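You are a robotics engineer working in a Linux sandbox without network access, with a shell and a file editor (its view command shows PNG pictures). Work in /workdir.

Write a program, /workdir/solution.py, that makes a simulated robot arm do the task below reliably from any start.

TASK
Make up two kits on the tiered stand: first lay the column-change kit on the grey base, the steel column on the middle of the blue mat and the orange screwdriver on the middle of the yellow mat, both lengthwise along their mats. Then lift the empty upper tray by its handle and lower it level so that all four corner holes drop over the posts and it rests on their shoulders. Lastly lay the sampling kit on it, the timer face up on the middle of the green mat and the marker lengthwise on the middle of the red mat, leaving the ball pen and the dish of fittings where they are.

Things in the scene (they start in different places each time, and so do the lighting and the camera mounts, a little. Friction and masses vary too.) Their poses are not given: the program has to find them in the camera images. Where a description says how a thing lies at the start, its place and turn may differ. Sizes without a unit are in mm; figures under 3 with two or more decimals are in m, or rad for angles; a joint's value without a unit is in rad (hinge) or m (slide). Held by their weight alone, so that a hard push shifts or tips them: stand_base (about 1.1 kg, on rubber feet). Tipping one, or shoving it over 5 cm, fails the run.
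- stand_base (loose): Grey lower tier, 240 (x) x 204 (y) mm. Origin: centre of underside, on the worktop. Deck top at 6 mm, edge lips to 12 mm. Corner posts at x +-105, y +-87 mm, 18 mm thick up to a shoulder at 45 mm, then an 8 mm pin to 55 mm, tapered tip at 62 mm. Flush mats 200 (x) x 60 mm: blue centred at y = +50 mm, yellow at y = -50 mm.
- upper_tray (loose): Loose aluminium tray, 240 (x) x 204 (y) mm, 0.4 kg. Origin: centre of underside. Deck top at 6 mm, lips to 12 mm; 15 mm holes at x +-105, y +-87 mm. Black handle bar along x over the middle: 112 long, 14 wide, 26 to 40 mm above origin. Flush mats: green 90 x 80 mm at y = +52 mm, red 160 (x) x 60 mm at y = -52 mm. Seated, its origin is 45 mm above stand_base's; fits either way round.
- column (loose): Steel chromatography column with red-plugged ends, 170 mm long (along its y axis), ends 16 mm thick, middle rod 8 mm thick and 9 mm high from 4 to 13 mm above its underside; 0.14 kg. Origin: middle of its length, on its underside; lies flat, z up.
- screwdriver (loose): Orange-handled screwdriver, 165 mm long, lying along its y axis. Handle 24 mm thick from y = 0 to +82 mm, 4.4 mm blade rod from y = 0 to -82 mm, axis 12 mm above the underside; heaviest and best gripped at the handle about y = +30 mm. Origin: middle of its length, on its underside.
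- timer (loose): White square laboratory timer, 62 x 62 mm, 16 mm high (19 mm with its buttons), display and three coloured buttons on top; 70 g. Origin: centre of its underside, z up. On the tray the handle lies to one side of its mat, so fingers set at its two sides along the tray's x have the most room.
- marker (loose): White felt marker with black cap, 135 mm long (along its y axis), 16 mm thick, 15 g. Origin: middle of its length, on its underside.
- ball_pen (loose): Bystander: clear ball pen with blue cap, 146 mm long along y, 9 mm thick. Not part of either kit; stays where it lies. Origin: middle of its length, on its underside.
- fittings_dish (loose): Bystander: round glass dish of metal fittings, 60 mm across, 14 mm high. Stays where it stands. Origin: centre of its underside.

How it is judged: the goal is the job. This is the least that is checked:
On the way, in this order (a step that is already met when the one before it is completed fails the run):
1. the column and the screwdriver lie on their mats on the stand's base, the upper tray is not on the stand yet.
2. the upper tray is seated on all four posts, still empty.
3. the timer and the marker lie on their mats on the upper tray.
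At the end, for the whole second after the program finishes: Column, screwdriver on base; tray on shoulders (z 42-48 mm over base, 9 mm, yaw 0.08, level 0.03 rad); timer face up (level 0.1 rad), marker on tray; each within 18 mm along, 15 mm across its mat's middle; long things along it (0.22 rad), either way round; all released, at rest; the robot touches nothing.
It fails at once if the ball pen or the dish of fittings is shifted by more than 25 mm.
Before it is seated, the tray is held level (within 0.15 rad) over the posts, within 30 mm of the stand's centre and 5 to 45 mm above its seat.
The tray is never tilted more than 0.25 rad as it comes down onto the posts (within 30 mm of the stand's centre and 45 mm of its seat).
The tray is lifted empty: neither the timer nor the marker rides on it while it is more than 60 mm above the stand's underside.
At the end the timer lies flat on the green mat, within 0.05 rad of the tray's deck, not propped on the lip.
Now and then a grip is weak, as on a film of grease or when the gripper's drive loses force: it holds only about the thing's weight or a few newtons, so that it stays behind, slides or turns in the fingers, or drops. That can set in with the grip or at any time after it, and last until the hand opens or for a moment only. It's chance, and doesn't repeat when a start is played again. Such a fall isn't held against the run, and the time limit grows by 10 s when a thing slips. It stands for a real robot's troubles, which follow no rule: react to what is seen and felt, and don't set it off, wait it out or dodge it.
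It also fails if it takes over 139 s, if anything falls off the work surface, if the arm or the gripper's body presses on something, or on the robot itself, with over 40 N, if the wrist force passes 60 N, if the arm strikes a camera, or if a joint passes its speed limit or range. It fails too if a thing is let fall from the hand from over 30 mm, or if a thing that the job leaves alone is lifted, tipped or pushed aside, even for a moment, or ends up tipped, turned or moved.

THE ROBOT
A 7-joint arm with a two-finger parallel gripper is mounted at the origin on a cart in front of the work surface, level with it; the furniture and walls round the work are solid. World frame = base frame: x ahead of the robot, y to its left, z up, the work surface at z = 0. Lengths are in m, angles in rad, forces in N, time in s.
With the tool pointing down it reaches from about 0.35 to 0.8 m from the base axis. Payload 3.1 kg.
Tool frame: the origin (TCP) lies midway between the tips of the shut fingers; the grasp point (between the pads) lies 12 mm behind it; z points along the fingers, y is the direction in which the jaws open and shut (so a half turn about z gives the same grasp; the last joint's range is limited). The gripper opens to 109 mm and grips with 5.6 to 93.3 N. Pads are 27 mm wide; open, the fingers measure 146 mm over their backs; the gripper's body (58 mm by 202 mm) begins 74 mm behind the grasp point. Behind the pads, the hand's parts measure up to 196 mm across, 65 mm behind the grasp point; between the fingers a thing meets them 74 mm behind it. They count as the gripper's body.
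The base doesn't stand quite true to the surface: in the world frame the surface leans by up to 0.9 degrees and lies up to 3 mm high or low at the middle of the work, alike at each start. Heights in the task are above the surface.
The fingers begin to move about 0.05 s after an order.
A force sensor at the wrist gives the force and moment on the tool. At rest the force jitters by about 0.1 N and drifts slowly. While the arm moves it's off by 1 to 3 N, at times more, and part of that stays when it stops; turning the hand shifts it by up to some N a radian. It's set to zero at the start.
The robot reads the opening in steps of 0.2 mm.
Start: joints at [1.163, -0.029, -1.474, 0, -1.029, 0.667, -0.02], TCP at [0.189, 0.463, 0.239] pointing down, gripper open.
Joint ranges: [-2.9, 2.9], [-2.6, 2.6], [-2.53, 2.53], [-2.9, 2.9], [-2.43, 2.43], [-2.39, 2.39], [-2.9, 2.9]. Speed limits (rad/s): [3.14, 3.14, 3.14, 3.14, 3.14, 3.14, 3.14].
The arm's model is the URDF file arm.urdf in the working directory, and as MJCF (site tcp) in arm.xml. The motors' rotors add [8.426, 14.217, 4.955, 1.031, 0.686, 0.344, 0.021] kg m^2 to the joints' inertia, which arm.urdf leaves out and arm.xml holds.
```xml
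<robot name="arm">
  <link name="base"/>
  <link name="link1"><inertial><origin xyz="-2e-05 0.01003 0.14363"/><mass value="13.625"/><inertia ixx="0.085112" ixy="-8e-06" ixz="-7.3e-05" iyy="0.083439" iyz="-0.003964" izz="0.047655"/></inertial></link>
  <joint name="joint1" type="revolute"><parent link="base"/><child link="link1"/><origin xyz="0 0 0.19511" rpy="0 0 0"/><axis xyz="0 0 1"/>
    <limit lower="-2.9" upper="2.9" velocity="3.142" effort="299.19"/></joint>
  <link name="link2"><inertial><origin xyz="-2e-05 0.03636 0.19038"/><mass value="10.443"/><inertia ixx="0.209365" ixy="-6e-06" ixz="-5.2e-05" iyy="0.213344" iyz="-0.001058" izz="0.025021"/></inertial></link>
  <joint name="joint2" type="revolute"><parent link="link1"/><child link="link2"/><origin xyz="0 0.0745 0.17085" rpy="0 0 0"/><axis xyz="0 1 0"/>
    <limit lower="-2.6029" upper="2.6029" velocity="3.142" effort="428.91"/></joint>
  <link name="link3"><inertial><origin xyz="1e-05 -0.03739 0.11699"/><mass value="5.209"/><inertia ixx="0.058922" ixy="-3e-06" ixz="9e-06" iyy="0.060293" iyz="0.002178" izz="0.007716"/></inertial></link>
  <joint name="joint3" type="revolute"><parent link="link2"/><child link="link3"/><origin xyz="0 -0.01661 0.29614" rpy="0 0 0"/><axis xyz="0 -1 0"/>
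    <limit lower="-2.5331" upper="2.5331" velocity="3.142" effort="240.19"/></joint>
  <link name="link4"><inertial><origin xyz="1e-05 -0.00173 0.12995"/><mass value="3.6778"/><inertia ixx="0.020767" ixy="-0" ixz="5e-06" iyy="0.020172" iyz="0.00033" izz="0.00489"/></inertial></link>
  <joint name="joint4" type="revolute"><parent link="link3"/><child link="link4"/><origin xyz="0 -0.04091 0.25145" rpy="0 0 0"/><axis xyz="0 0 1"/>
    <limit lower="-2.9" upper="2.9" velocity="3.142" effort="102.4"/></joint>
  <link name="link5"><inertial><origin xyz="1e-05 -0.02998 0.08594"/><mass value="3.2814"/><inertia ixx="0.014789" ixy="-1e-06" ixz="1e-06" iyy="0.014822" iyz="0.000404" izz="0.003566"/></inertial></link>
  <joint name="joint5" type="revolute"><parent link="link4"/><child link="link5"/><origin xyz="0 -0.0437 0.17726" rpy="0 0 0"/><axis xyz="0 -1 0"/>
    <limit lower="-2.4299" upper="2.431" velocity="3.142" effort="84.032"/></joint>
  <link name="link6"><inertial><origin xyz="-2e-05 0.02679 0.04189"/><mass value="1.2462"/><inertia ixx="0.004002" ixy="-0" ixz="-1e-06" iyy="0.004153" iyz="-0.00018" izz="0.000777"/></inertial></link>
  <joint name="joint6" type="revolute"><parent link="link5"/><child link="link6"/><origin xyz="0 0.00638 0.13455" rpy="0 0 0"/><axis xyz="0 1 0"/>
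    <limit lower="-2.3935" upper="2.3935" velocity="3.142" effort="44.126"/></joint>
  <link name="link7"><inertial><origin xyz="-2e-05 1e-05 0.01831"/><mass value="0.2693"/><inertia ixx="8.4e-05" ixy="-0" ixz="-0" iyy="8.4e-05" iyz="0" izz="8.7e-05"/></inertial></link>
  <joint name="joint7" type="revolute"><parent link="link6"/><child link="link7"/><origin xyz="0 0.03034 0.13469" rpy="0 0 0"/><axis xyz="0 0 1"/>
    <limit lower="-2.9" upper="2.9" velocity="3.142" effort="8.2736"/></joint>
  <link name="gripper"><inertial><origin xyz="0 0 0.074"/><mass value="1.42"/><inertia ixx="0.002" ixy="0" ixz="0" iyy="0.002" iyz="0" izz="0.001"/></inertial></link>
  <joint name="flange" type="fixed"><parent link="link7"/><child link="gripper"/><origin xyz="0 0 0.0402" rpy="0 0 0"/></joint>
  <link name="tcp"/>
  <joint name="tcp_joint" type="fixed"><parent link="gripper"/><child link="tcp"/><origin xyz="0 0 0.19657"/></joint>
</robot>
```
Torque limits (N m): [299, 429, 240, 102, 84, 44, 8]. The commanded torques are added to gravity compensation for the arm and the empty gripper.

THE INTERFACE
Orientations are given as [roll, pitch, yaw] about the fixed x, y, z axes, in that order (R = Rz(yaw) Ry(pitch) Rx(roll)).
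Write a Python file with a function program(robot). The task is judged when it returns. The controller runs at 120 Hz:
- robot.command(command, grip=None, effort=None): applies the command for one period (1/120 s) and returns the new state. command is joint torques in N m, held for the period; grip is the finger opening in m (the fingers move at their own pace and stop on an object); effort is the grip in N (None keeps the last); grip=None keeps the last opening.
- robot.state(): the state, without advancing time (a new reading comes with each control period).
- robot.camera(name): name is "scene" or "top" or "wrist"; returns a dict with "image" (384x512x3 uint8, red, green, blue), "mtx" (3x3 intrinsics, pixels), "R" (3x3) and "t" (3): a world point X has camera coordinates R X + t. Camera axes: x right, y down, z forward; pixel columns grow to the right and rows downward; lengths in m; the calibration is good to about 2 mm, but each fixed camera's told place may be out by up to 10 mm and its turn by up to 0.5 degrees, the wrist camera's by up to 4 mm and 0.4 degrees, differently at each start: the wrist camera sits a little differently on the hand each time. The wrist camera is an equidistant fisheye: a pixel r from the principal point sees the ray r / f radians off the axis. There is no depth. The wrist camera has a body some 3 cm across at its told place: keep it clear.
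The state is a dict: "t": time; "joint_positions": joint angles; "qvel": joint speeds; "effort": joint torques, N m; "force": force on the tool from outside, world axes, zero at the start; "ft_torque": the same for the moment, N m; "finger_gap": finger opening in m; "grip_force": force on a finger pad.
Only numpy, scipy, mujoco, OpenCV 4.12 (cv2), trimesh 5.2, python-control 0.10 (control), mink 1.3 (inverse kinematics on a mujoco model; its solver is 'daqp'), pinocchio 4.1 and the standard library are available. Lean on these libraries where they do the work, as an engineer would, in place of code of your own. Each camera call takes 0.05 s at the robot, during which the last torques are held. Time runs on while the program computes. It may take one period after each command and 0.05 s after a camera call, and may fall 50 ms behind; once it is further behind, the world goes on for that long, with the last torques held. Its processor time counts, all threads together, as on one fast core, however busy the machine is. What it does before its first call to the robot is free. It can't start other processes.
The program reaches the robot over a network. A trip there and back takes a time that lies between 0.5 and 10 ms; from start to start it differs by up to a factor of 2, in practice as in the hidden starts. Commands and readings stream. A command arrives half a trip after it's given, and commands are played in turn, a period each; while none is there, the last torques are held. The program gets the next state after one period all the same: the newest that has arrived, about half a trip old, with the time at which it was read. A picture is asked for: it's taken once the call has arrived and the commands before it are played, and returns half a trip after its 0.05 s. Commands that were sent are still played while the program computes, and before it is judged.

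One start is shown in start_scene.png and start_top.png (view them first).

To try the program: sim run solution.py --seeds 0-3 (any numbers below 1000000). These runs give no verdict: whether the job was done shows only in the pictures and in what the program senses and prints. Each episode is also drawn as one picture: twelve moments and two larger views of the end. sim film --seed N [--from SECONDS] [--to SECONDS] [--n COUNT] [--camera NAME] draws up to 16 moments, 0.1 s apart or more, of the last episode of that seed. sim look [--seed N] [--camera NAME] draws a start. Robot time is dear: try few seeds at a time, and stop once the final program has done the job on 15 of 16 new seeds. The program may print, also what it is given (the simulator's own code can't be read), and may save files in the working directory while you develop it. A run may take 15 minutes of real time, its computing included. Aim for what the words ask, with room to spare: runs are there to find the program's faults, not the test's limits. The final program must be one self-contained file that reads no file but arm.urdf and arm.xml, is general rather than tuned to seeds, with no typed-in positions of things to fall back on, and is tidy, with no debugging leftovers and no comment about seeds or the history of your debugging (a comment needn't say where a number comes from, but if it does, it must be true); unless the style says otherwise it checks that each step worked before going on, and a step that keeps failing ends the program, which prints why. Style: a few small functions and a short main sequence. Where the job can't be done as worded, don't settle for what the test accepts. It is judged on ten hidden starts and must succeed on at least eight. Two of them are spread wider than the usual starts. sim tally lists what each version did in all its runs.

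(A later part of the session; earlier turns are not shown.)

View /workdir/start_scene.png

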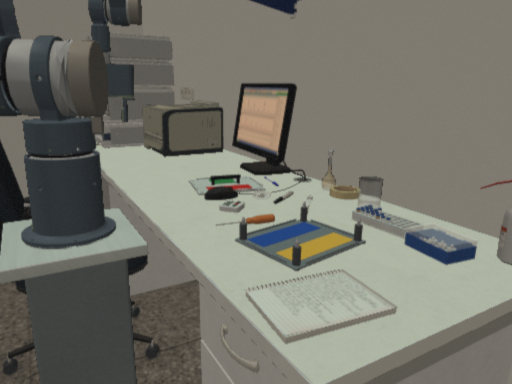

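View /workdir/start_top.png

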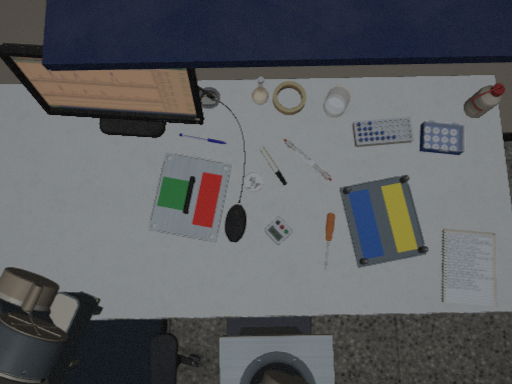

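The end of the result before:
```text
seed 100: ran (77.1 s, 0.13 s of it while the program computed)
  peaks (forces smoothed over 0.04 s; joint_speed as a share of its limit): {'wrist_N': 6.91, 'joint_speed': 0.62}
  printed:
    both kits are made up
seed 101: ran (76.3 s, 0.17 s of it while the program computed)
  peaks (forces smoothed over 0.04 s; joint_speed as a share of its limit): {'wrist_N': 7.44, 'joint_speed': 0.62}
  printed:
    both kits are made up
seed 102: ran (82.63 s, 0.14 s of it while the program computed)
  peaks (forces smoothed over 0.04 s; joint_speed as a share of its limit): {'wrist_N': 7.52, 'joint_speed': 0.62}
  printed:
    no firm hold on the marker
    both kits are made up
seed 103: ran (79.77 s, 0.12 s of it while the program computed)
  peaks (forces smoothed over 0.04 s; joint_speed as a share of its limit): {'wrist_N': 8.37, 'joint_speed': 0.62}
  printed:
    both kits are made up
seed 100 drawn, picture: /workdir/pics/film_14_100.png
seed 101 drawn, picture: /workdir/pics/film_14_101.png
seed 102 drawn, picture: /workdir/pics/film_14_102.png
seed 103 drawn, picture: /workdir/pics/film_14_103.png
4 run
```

```bash
cd /workdir; cat > dev/ends.py <<'E'
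import sys,glob,cv2,numpy as np,subprocess,re
rows=[]
for s in sys.argv[1:]:
    def film(*a):
        o=subprocess.run(['sim','film','--seed',s,*a],capture_output=True,text=True).stdout; return cv2.imread(re.search(r'/\S+png',o).group(0))
    o=subprocess.run(['sim','look','--seed',s,'--camera','top'],capture_output=True,text=True).stdout
    st=cv2.imread(re.search(r'/\S+png',o).group(0))
    f=cv2.imread(sorted(glob.glob(f'pics/film_*_{s}.png'),key=lambda p:int(p.split('_')[1]))[-1])[675:]
    rows.append(np.hstack([cv2.convertScaleAbs(cv2.resize(st,(600,450)),alpha=1.3),f[:,600:],f[:,:600]])[40:370])
cv2.imwrite('m.png',np.vstack(rows))
E
python3 dev/ends.py 100 101 102 103
```

View /workdir/m.png

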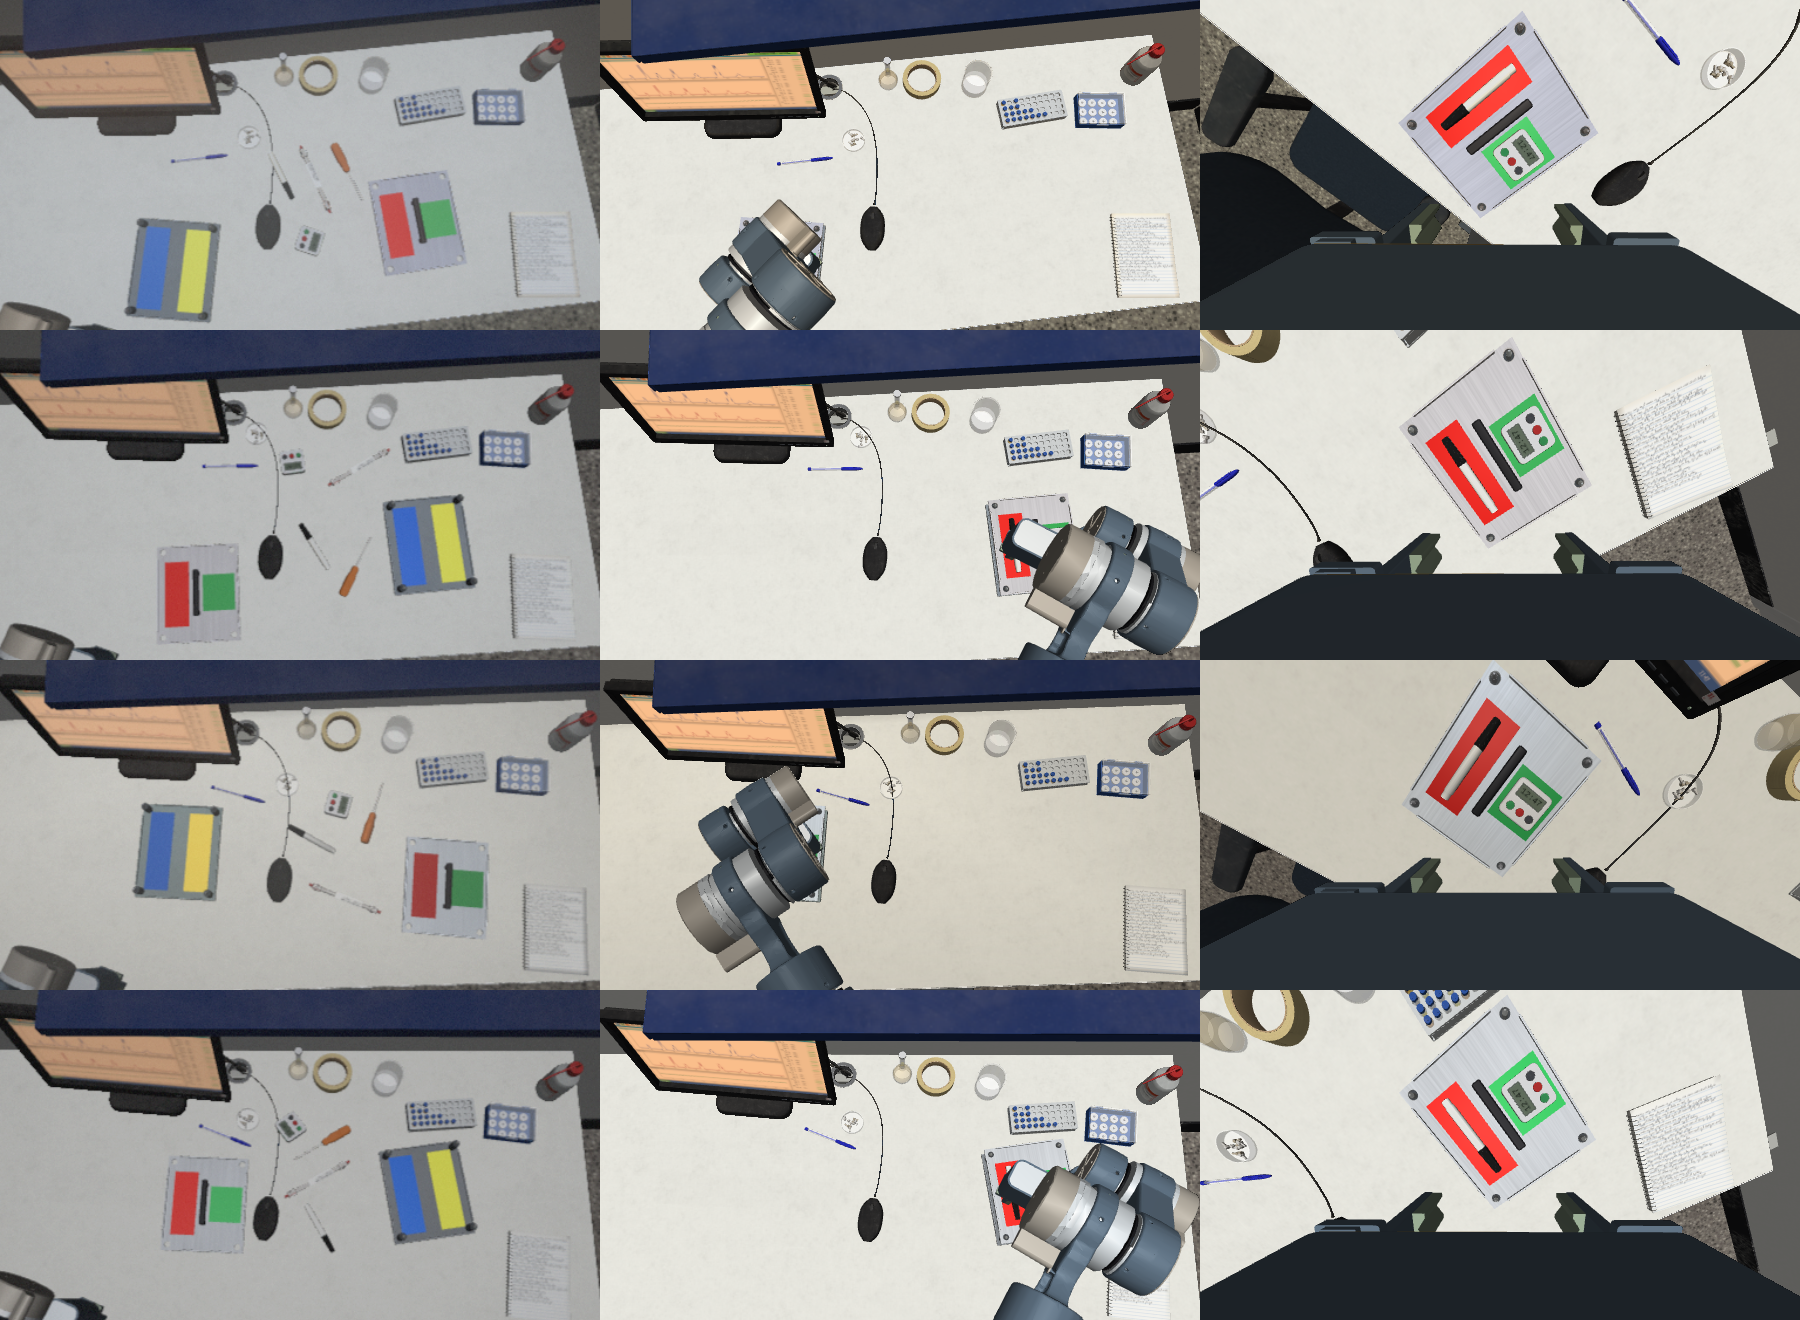

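```bash
cd /workdir; sim run solution.py --seeds 104-109 | grep -v drawn; python3 dev/ends.py 104 105 106 107 108 109
```

View /workdir/m.png

```text
seed 104: ran (92.09 s, 0.22 s of it while the program computed)
  peaks (forces smoothed over 0.04 s; joint_speed as a share of its limit): {'wrist_N': 6.88, 'joint_speed': 0.62}
  printed:
    the tray slipped out of the hand
    both kits are made up
seed 105: ran (80.3 s, 0.33 s of it while the program computed)
  peaks (forces smoothed over 0.04 s; joint_speed as a share of its limit): {'wrist_N': 6.99, 'joint_speed': 0.62}
  printed:
    both kits are made up
seed 106: ran (75.47 s, 0.17 s of it while the program computed)
  peaks (forces smoothed over 0.04 s; joint_speed as a share of its limit): {'wrist_N': 7.12, 'joint_speed': 0.62}
  printed:
    both kits are made up
seed 107: ran (78.9 s, 0.14 s of it while the program computed)
  peaks (forces smoothed over 0.04 s; joint_speed as a share of its limit): {'wrist_N': 7.96, 'joint_speed': 0.62}
  printed:
    both kits are made up
seed 108: ran (77.68 s, 0.06 s of it while the program computed)
  peaks (forces smoothed over 0.04 s; joint_speed as a share of its limit): {'wrist_N': 6.63, 'joint_speed': 0.62}
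  printed:
    both kits are made up
seed 109: ran (74.75 s, 0.17 s of it while the program computed)
  peaks (forces smoothed over 0.04 s; joint_speed as a share of its limit): {'wrist_N': 7.72, 'joint_speed': 0.62}
  printed:
    both kits are made up
6 run
```

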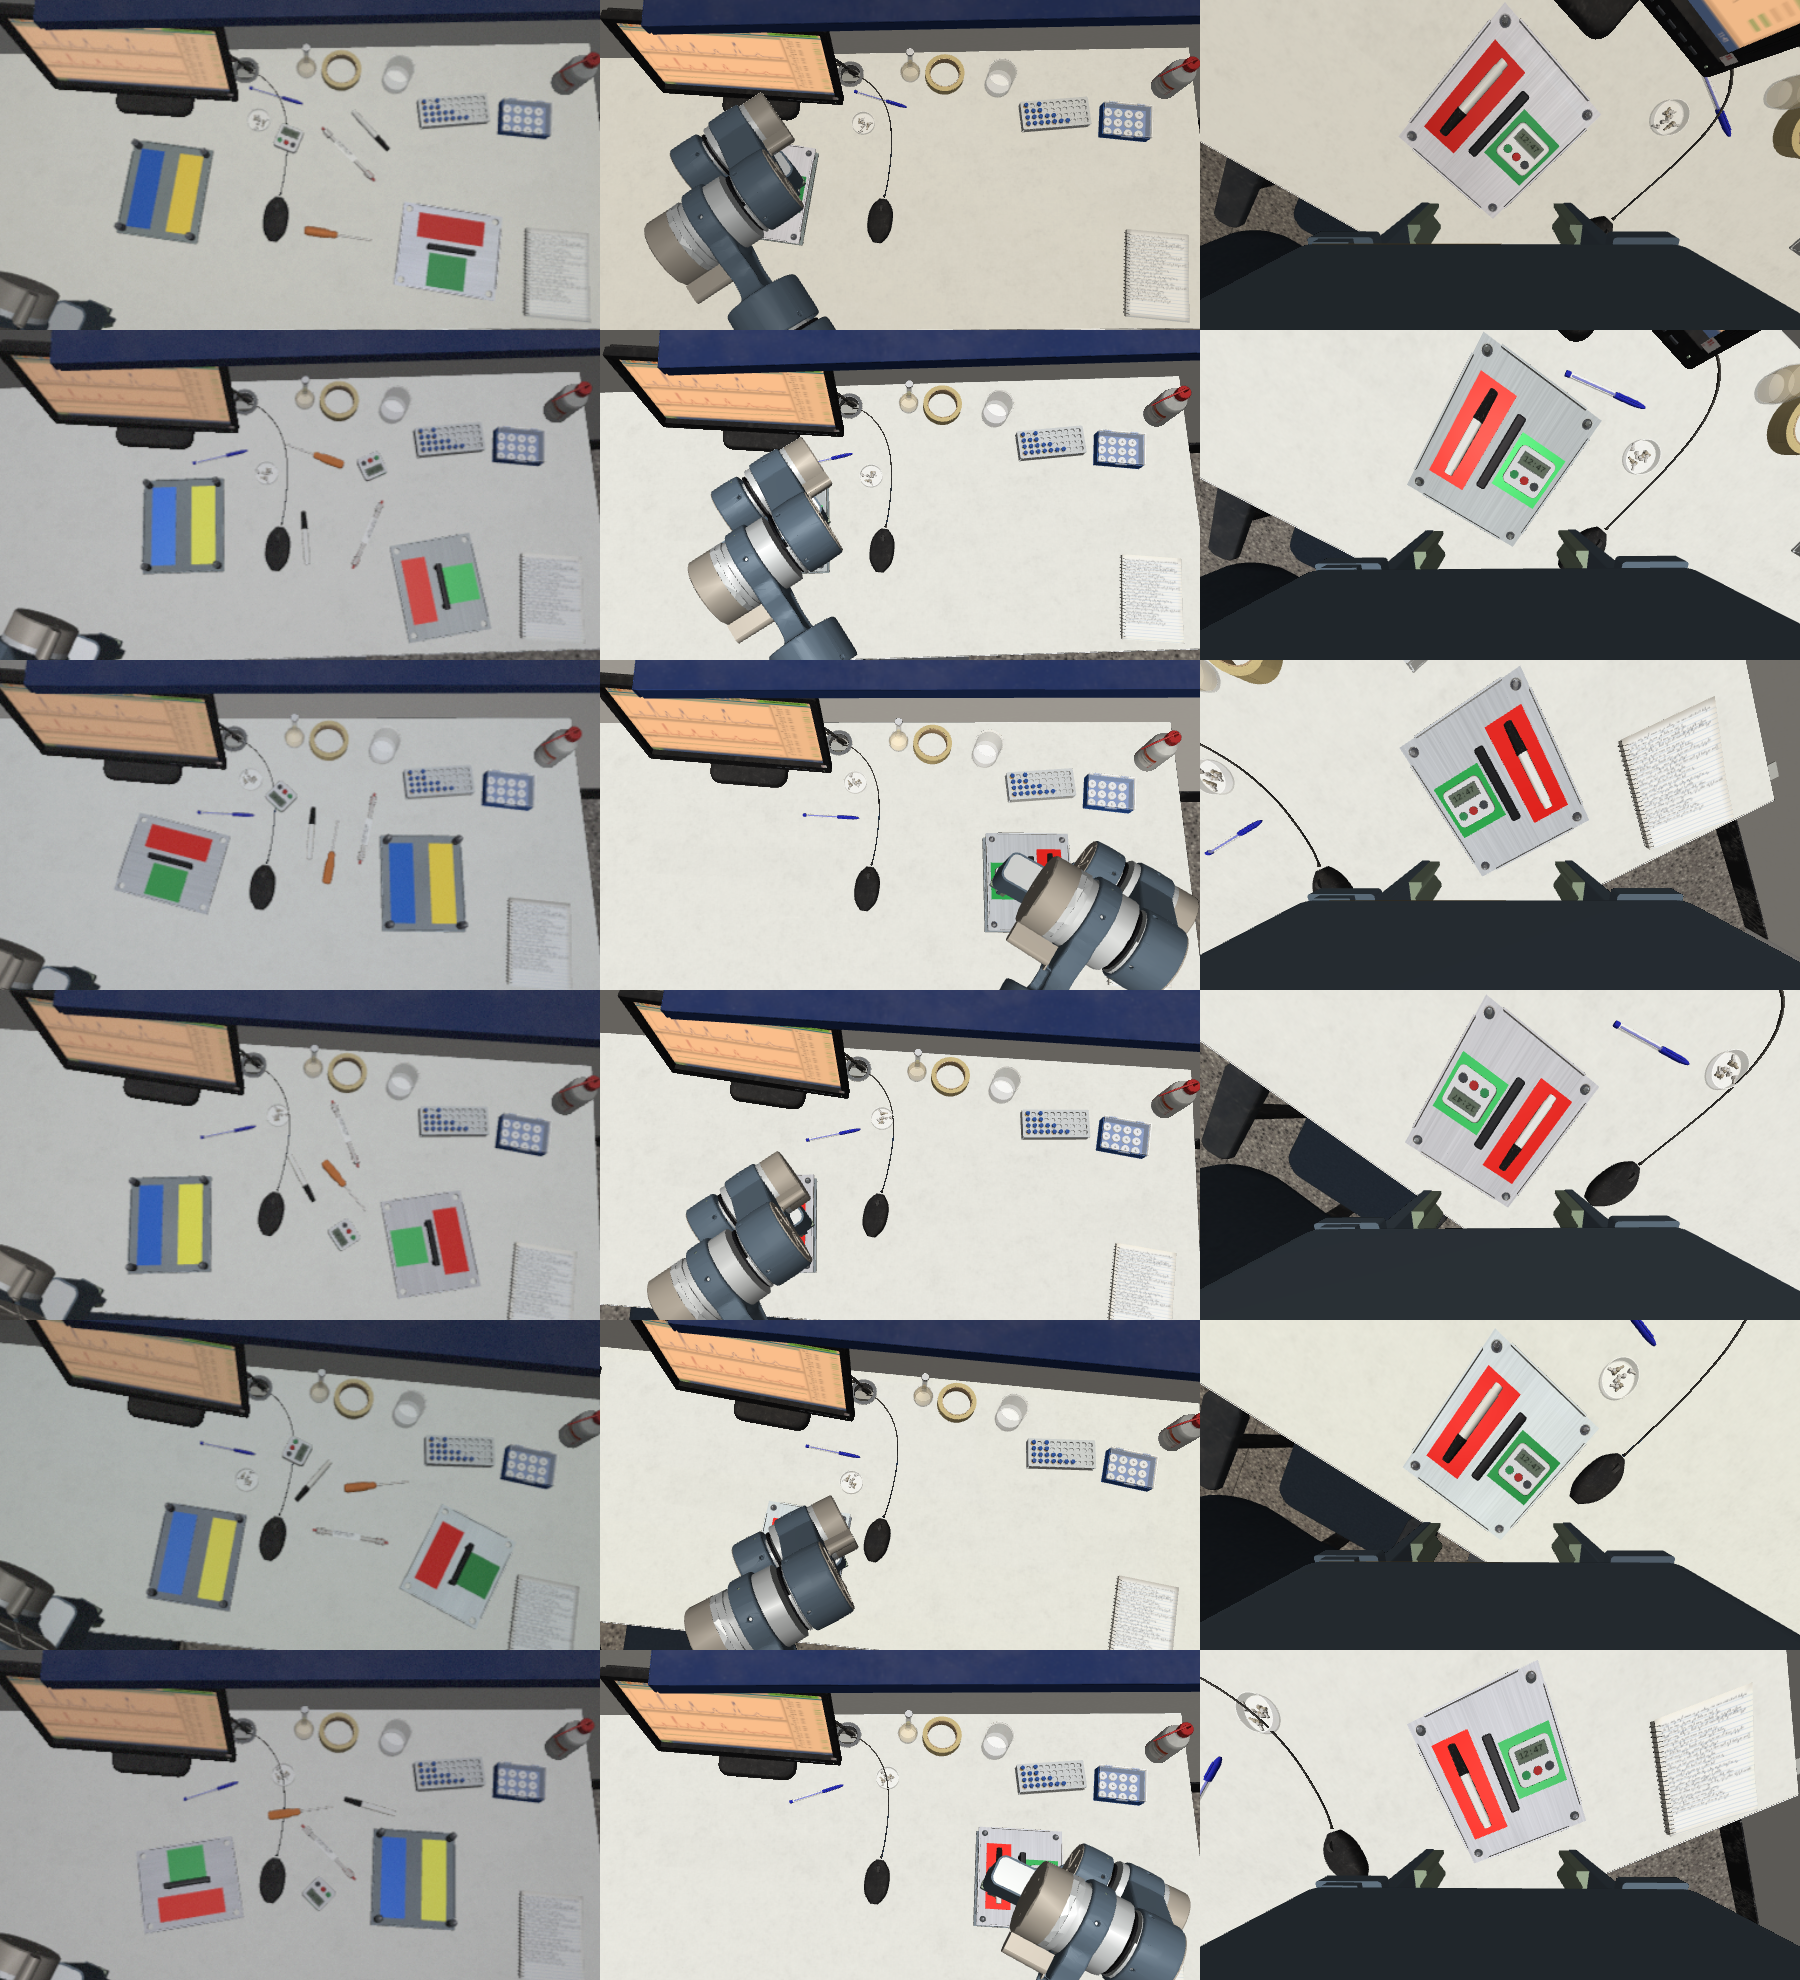

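```bash
cd /workdir; sim run solution.py --seeds 110-115 | grep -v drawn; python3 dev/ends.py 110 111 112 113 114 115; cp $(sim film --seed 104 --from 39 --to 65 --n 16 --camera scene | grep -o '/.*png') m2.png
```

View /workdir/m.png

View /workdir/m2.png

```text
seed 110: ran (78.54 s, 0.13 s of it while the program computed)
  peaks (forces smoothed over 0.04 s; joint_speed as a share of its limit): {'wrist_N': 6.83, 'joint_speed': 0.62}
  printed:
    both kits are made up
seed 111: ran (74.44 s, 0.12 s of it while the program computed)
  peaks (forces smoothed over 0.04 s; joint_speed as a share of its limit): {'wrist_N': 7.49, 'joint_speed': 0.62}
  printed:
    both kits are made up
seed 112: ran (80.93 s, 0.15 s of it while the program computed)
  peaks (forces smoothed over 0.04 s; joint_speed as a share of its limit): {'wrist_N': 7.45, 'joint_speed': 0.62}
  printed:
    both kits are made up
seed 113: ran (76.87 s, 0.17 s of it while the program computed)
  peaks (forces smoothed over 0.04 s; joint_speed as a share of its limit): {'wrist_N': 7.35, 'joint_speed': 0.62}
  printed:
    both kits are made up
seed 114: ran (74.77 s, 0.06 s of it while the program computed)
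  peaks (forces smoothed over 0.04 s; joint_speed as a share of its limit): {'wrist_N': 7.04, 'joint_speed': 0.62}
  printed:
    both kits are made up
seed 115: ran (75.2 s, 0.07 s of it while the program computed)
  peaks (forces smoothed over 0.04 s; joint_speed as a share of its limit): {'wrist_N': 7.37, 'joint_speed': 0.62}
  printed:
    both kits are made up
6 run
```

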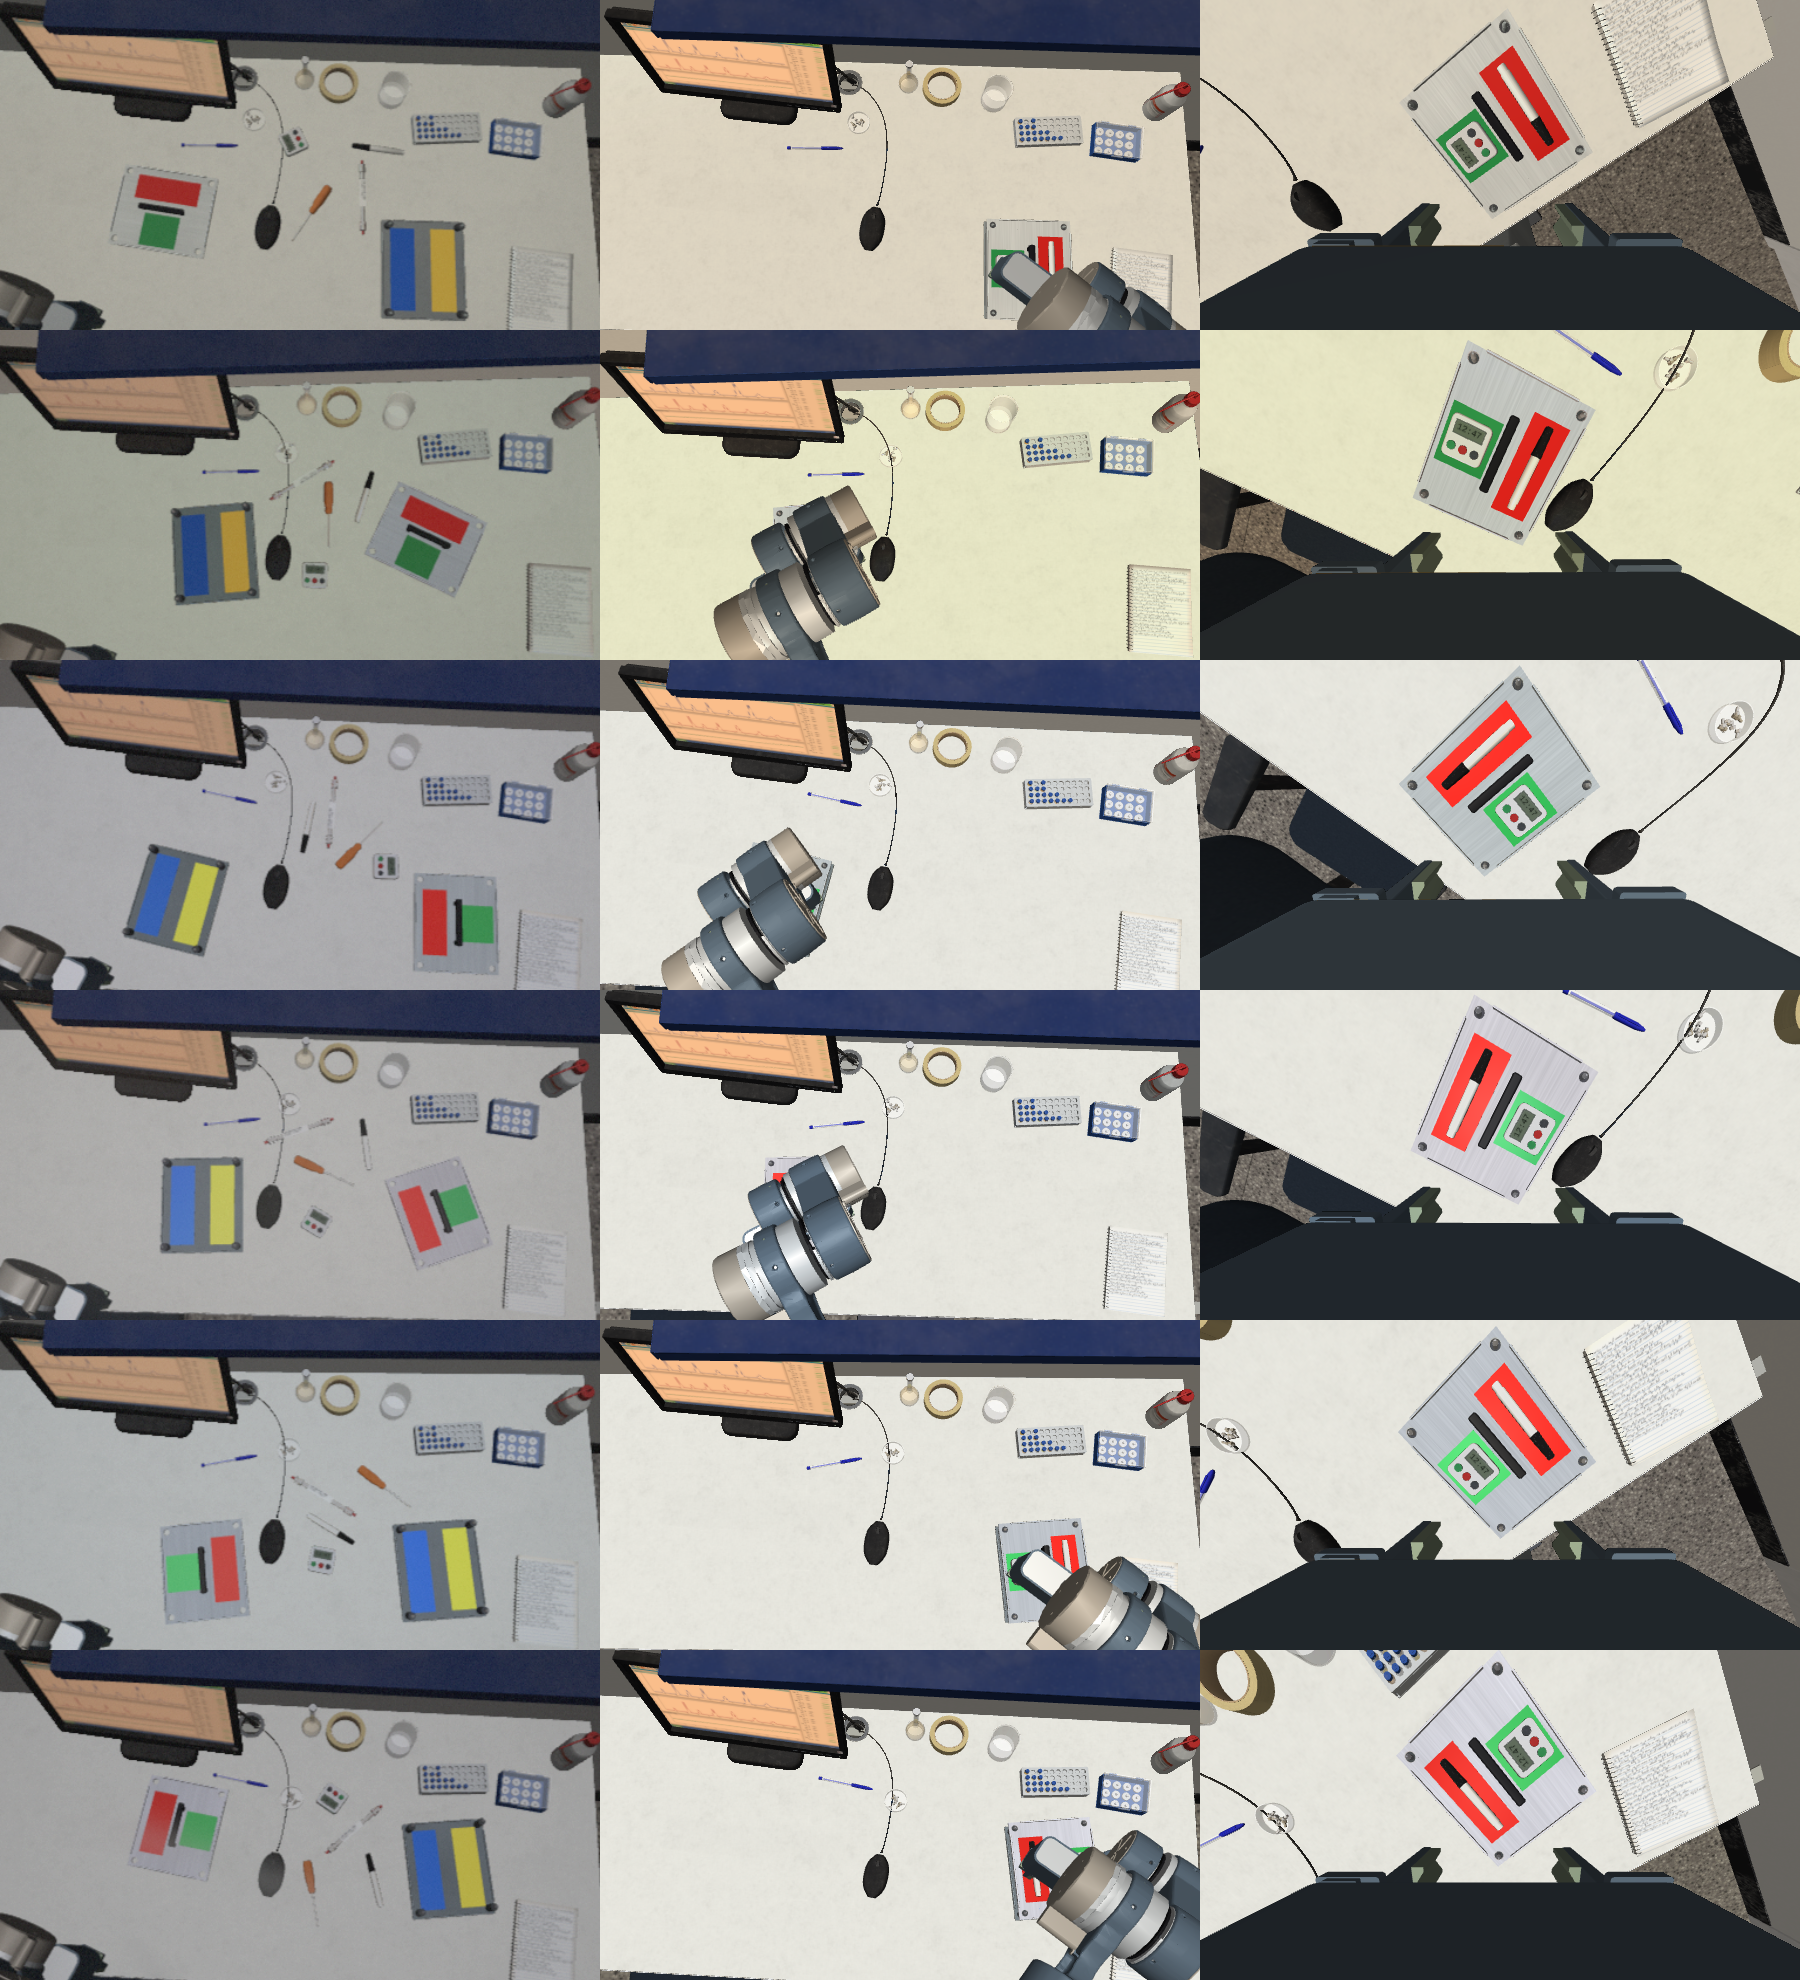

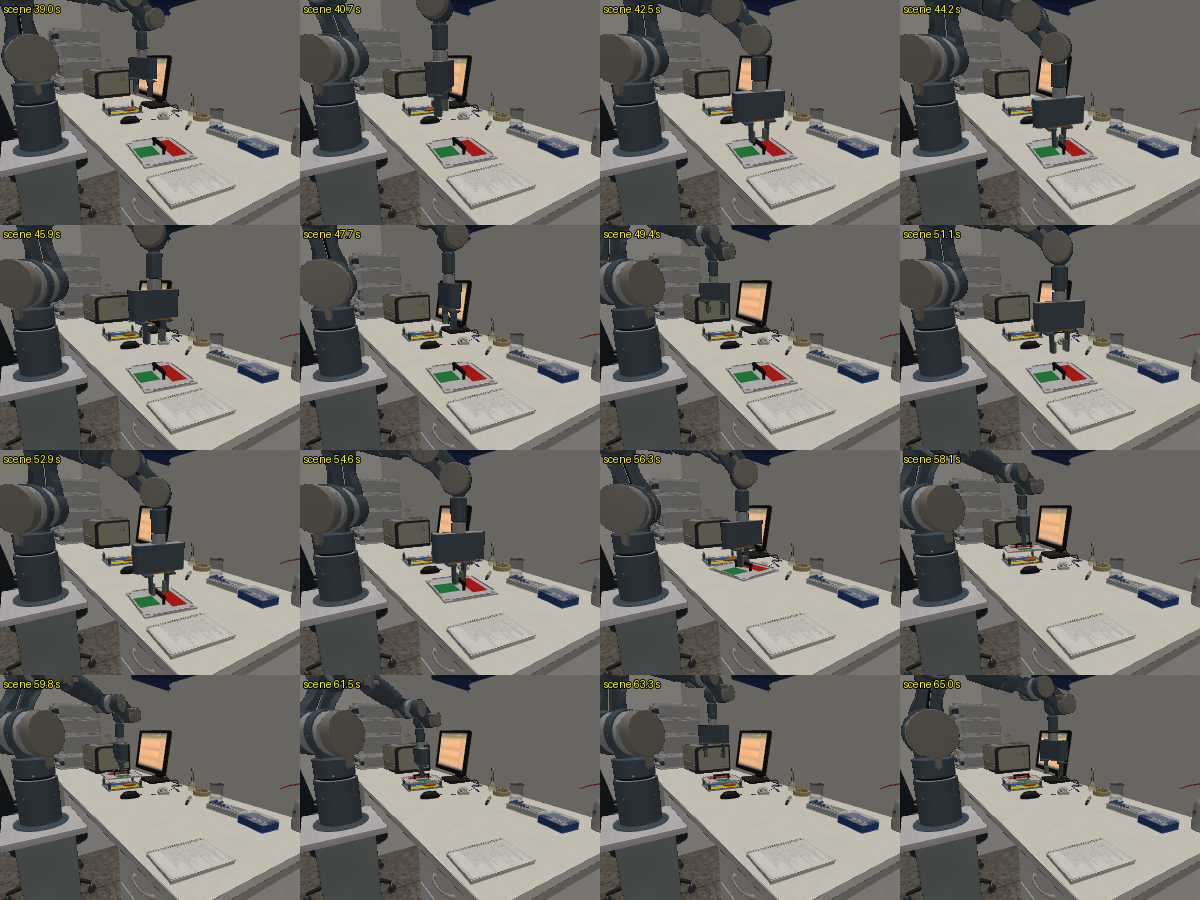

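```bash
cd /workdir; sim tally; rm -rf dev m.png m2.png m3.png __pycache__; grep -n "seed\|open(\|pickle" solution.py; wc -l solution.py; ls
```

```text
version 1, dev/p0.py: 1 runs, on seeds 1; peak wrist force 2 N, highest fall 0 mm, largest shift of a thing to be left alone 0 mm
version 2, dev/p1.py: 1 runs, on seeds 1; peak wrist force 6 N, highest fall 0 mm, largest shift of a thing to be left alone 0 mm
version 3, dev/dbg.py: 1 runs, on seeds 1; peak wrist force 17 N, highest fall 0 mm, largest shift of a thing to be left alone 0 mm
version 4, dev/dbg.py: 3 runs, on seeds 11-12,15; peak wrist force 17 N, highest fall 0 mm, largest shift of a thing to be left alone 0 mm
version 5, dev/dbg.py: 1 runs, on seeds 23; peak wrist force 8 N, highest fall 60 mm, largest shift of a thing to be left alone 0 mm
version 6, dev/dbg.py: 1 runs, on seeds 26; peak wrist force 41 N, highest fall 27 mm, largest shift of a thing to be left alone 13 mm
version 7, dev/dbg.py: 1 runs, on seeds 16; peak wrist force 8 N, highest fall 30 mm, largest shift of a thing to be left alone 0 mm
version 8, dev/dbg.py: 1 runs, on seeds 26; peak wrist force 7 N, highest fall 80 mm, largest shift of a thing to be left alone 0 mm
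version 9, solution.py as it stands: 16 runs, on seeds 100-115; peak wrist force 8 N, highest fall 0 mm, largest shift of a thing to be left alone 0 mm
788 solution.py
arm.urdf
arm.xml
pics
solution.py
start_scene.png
start_top.png
```

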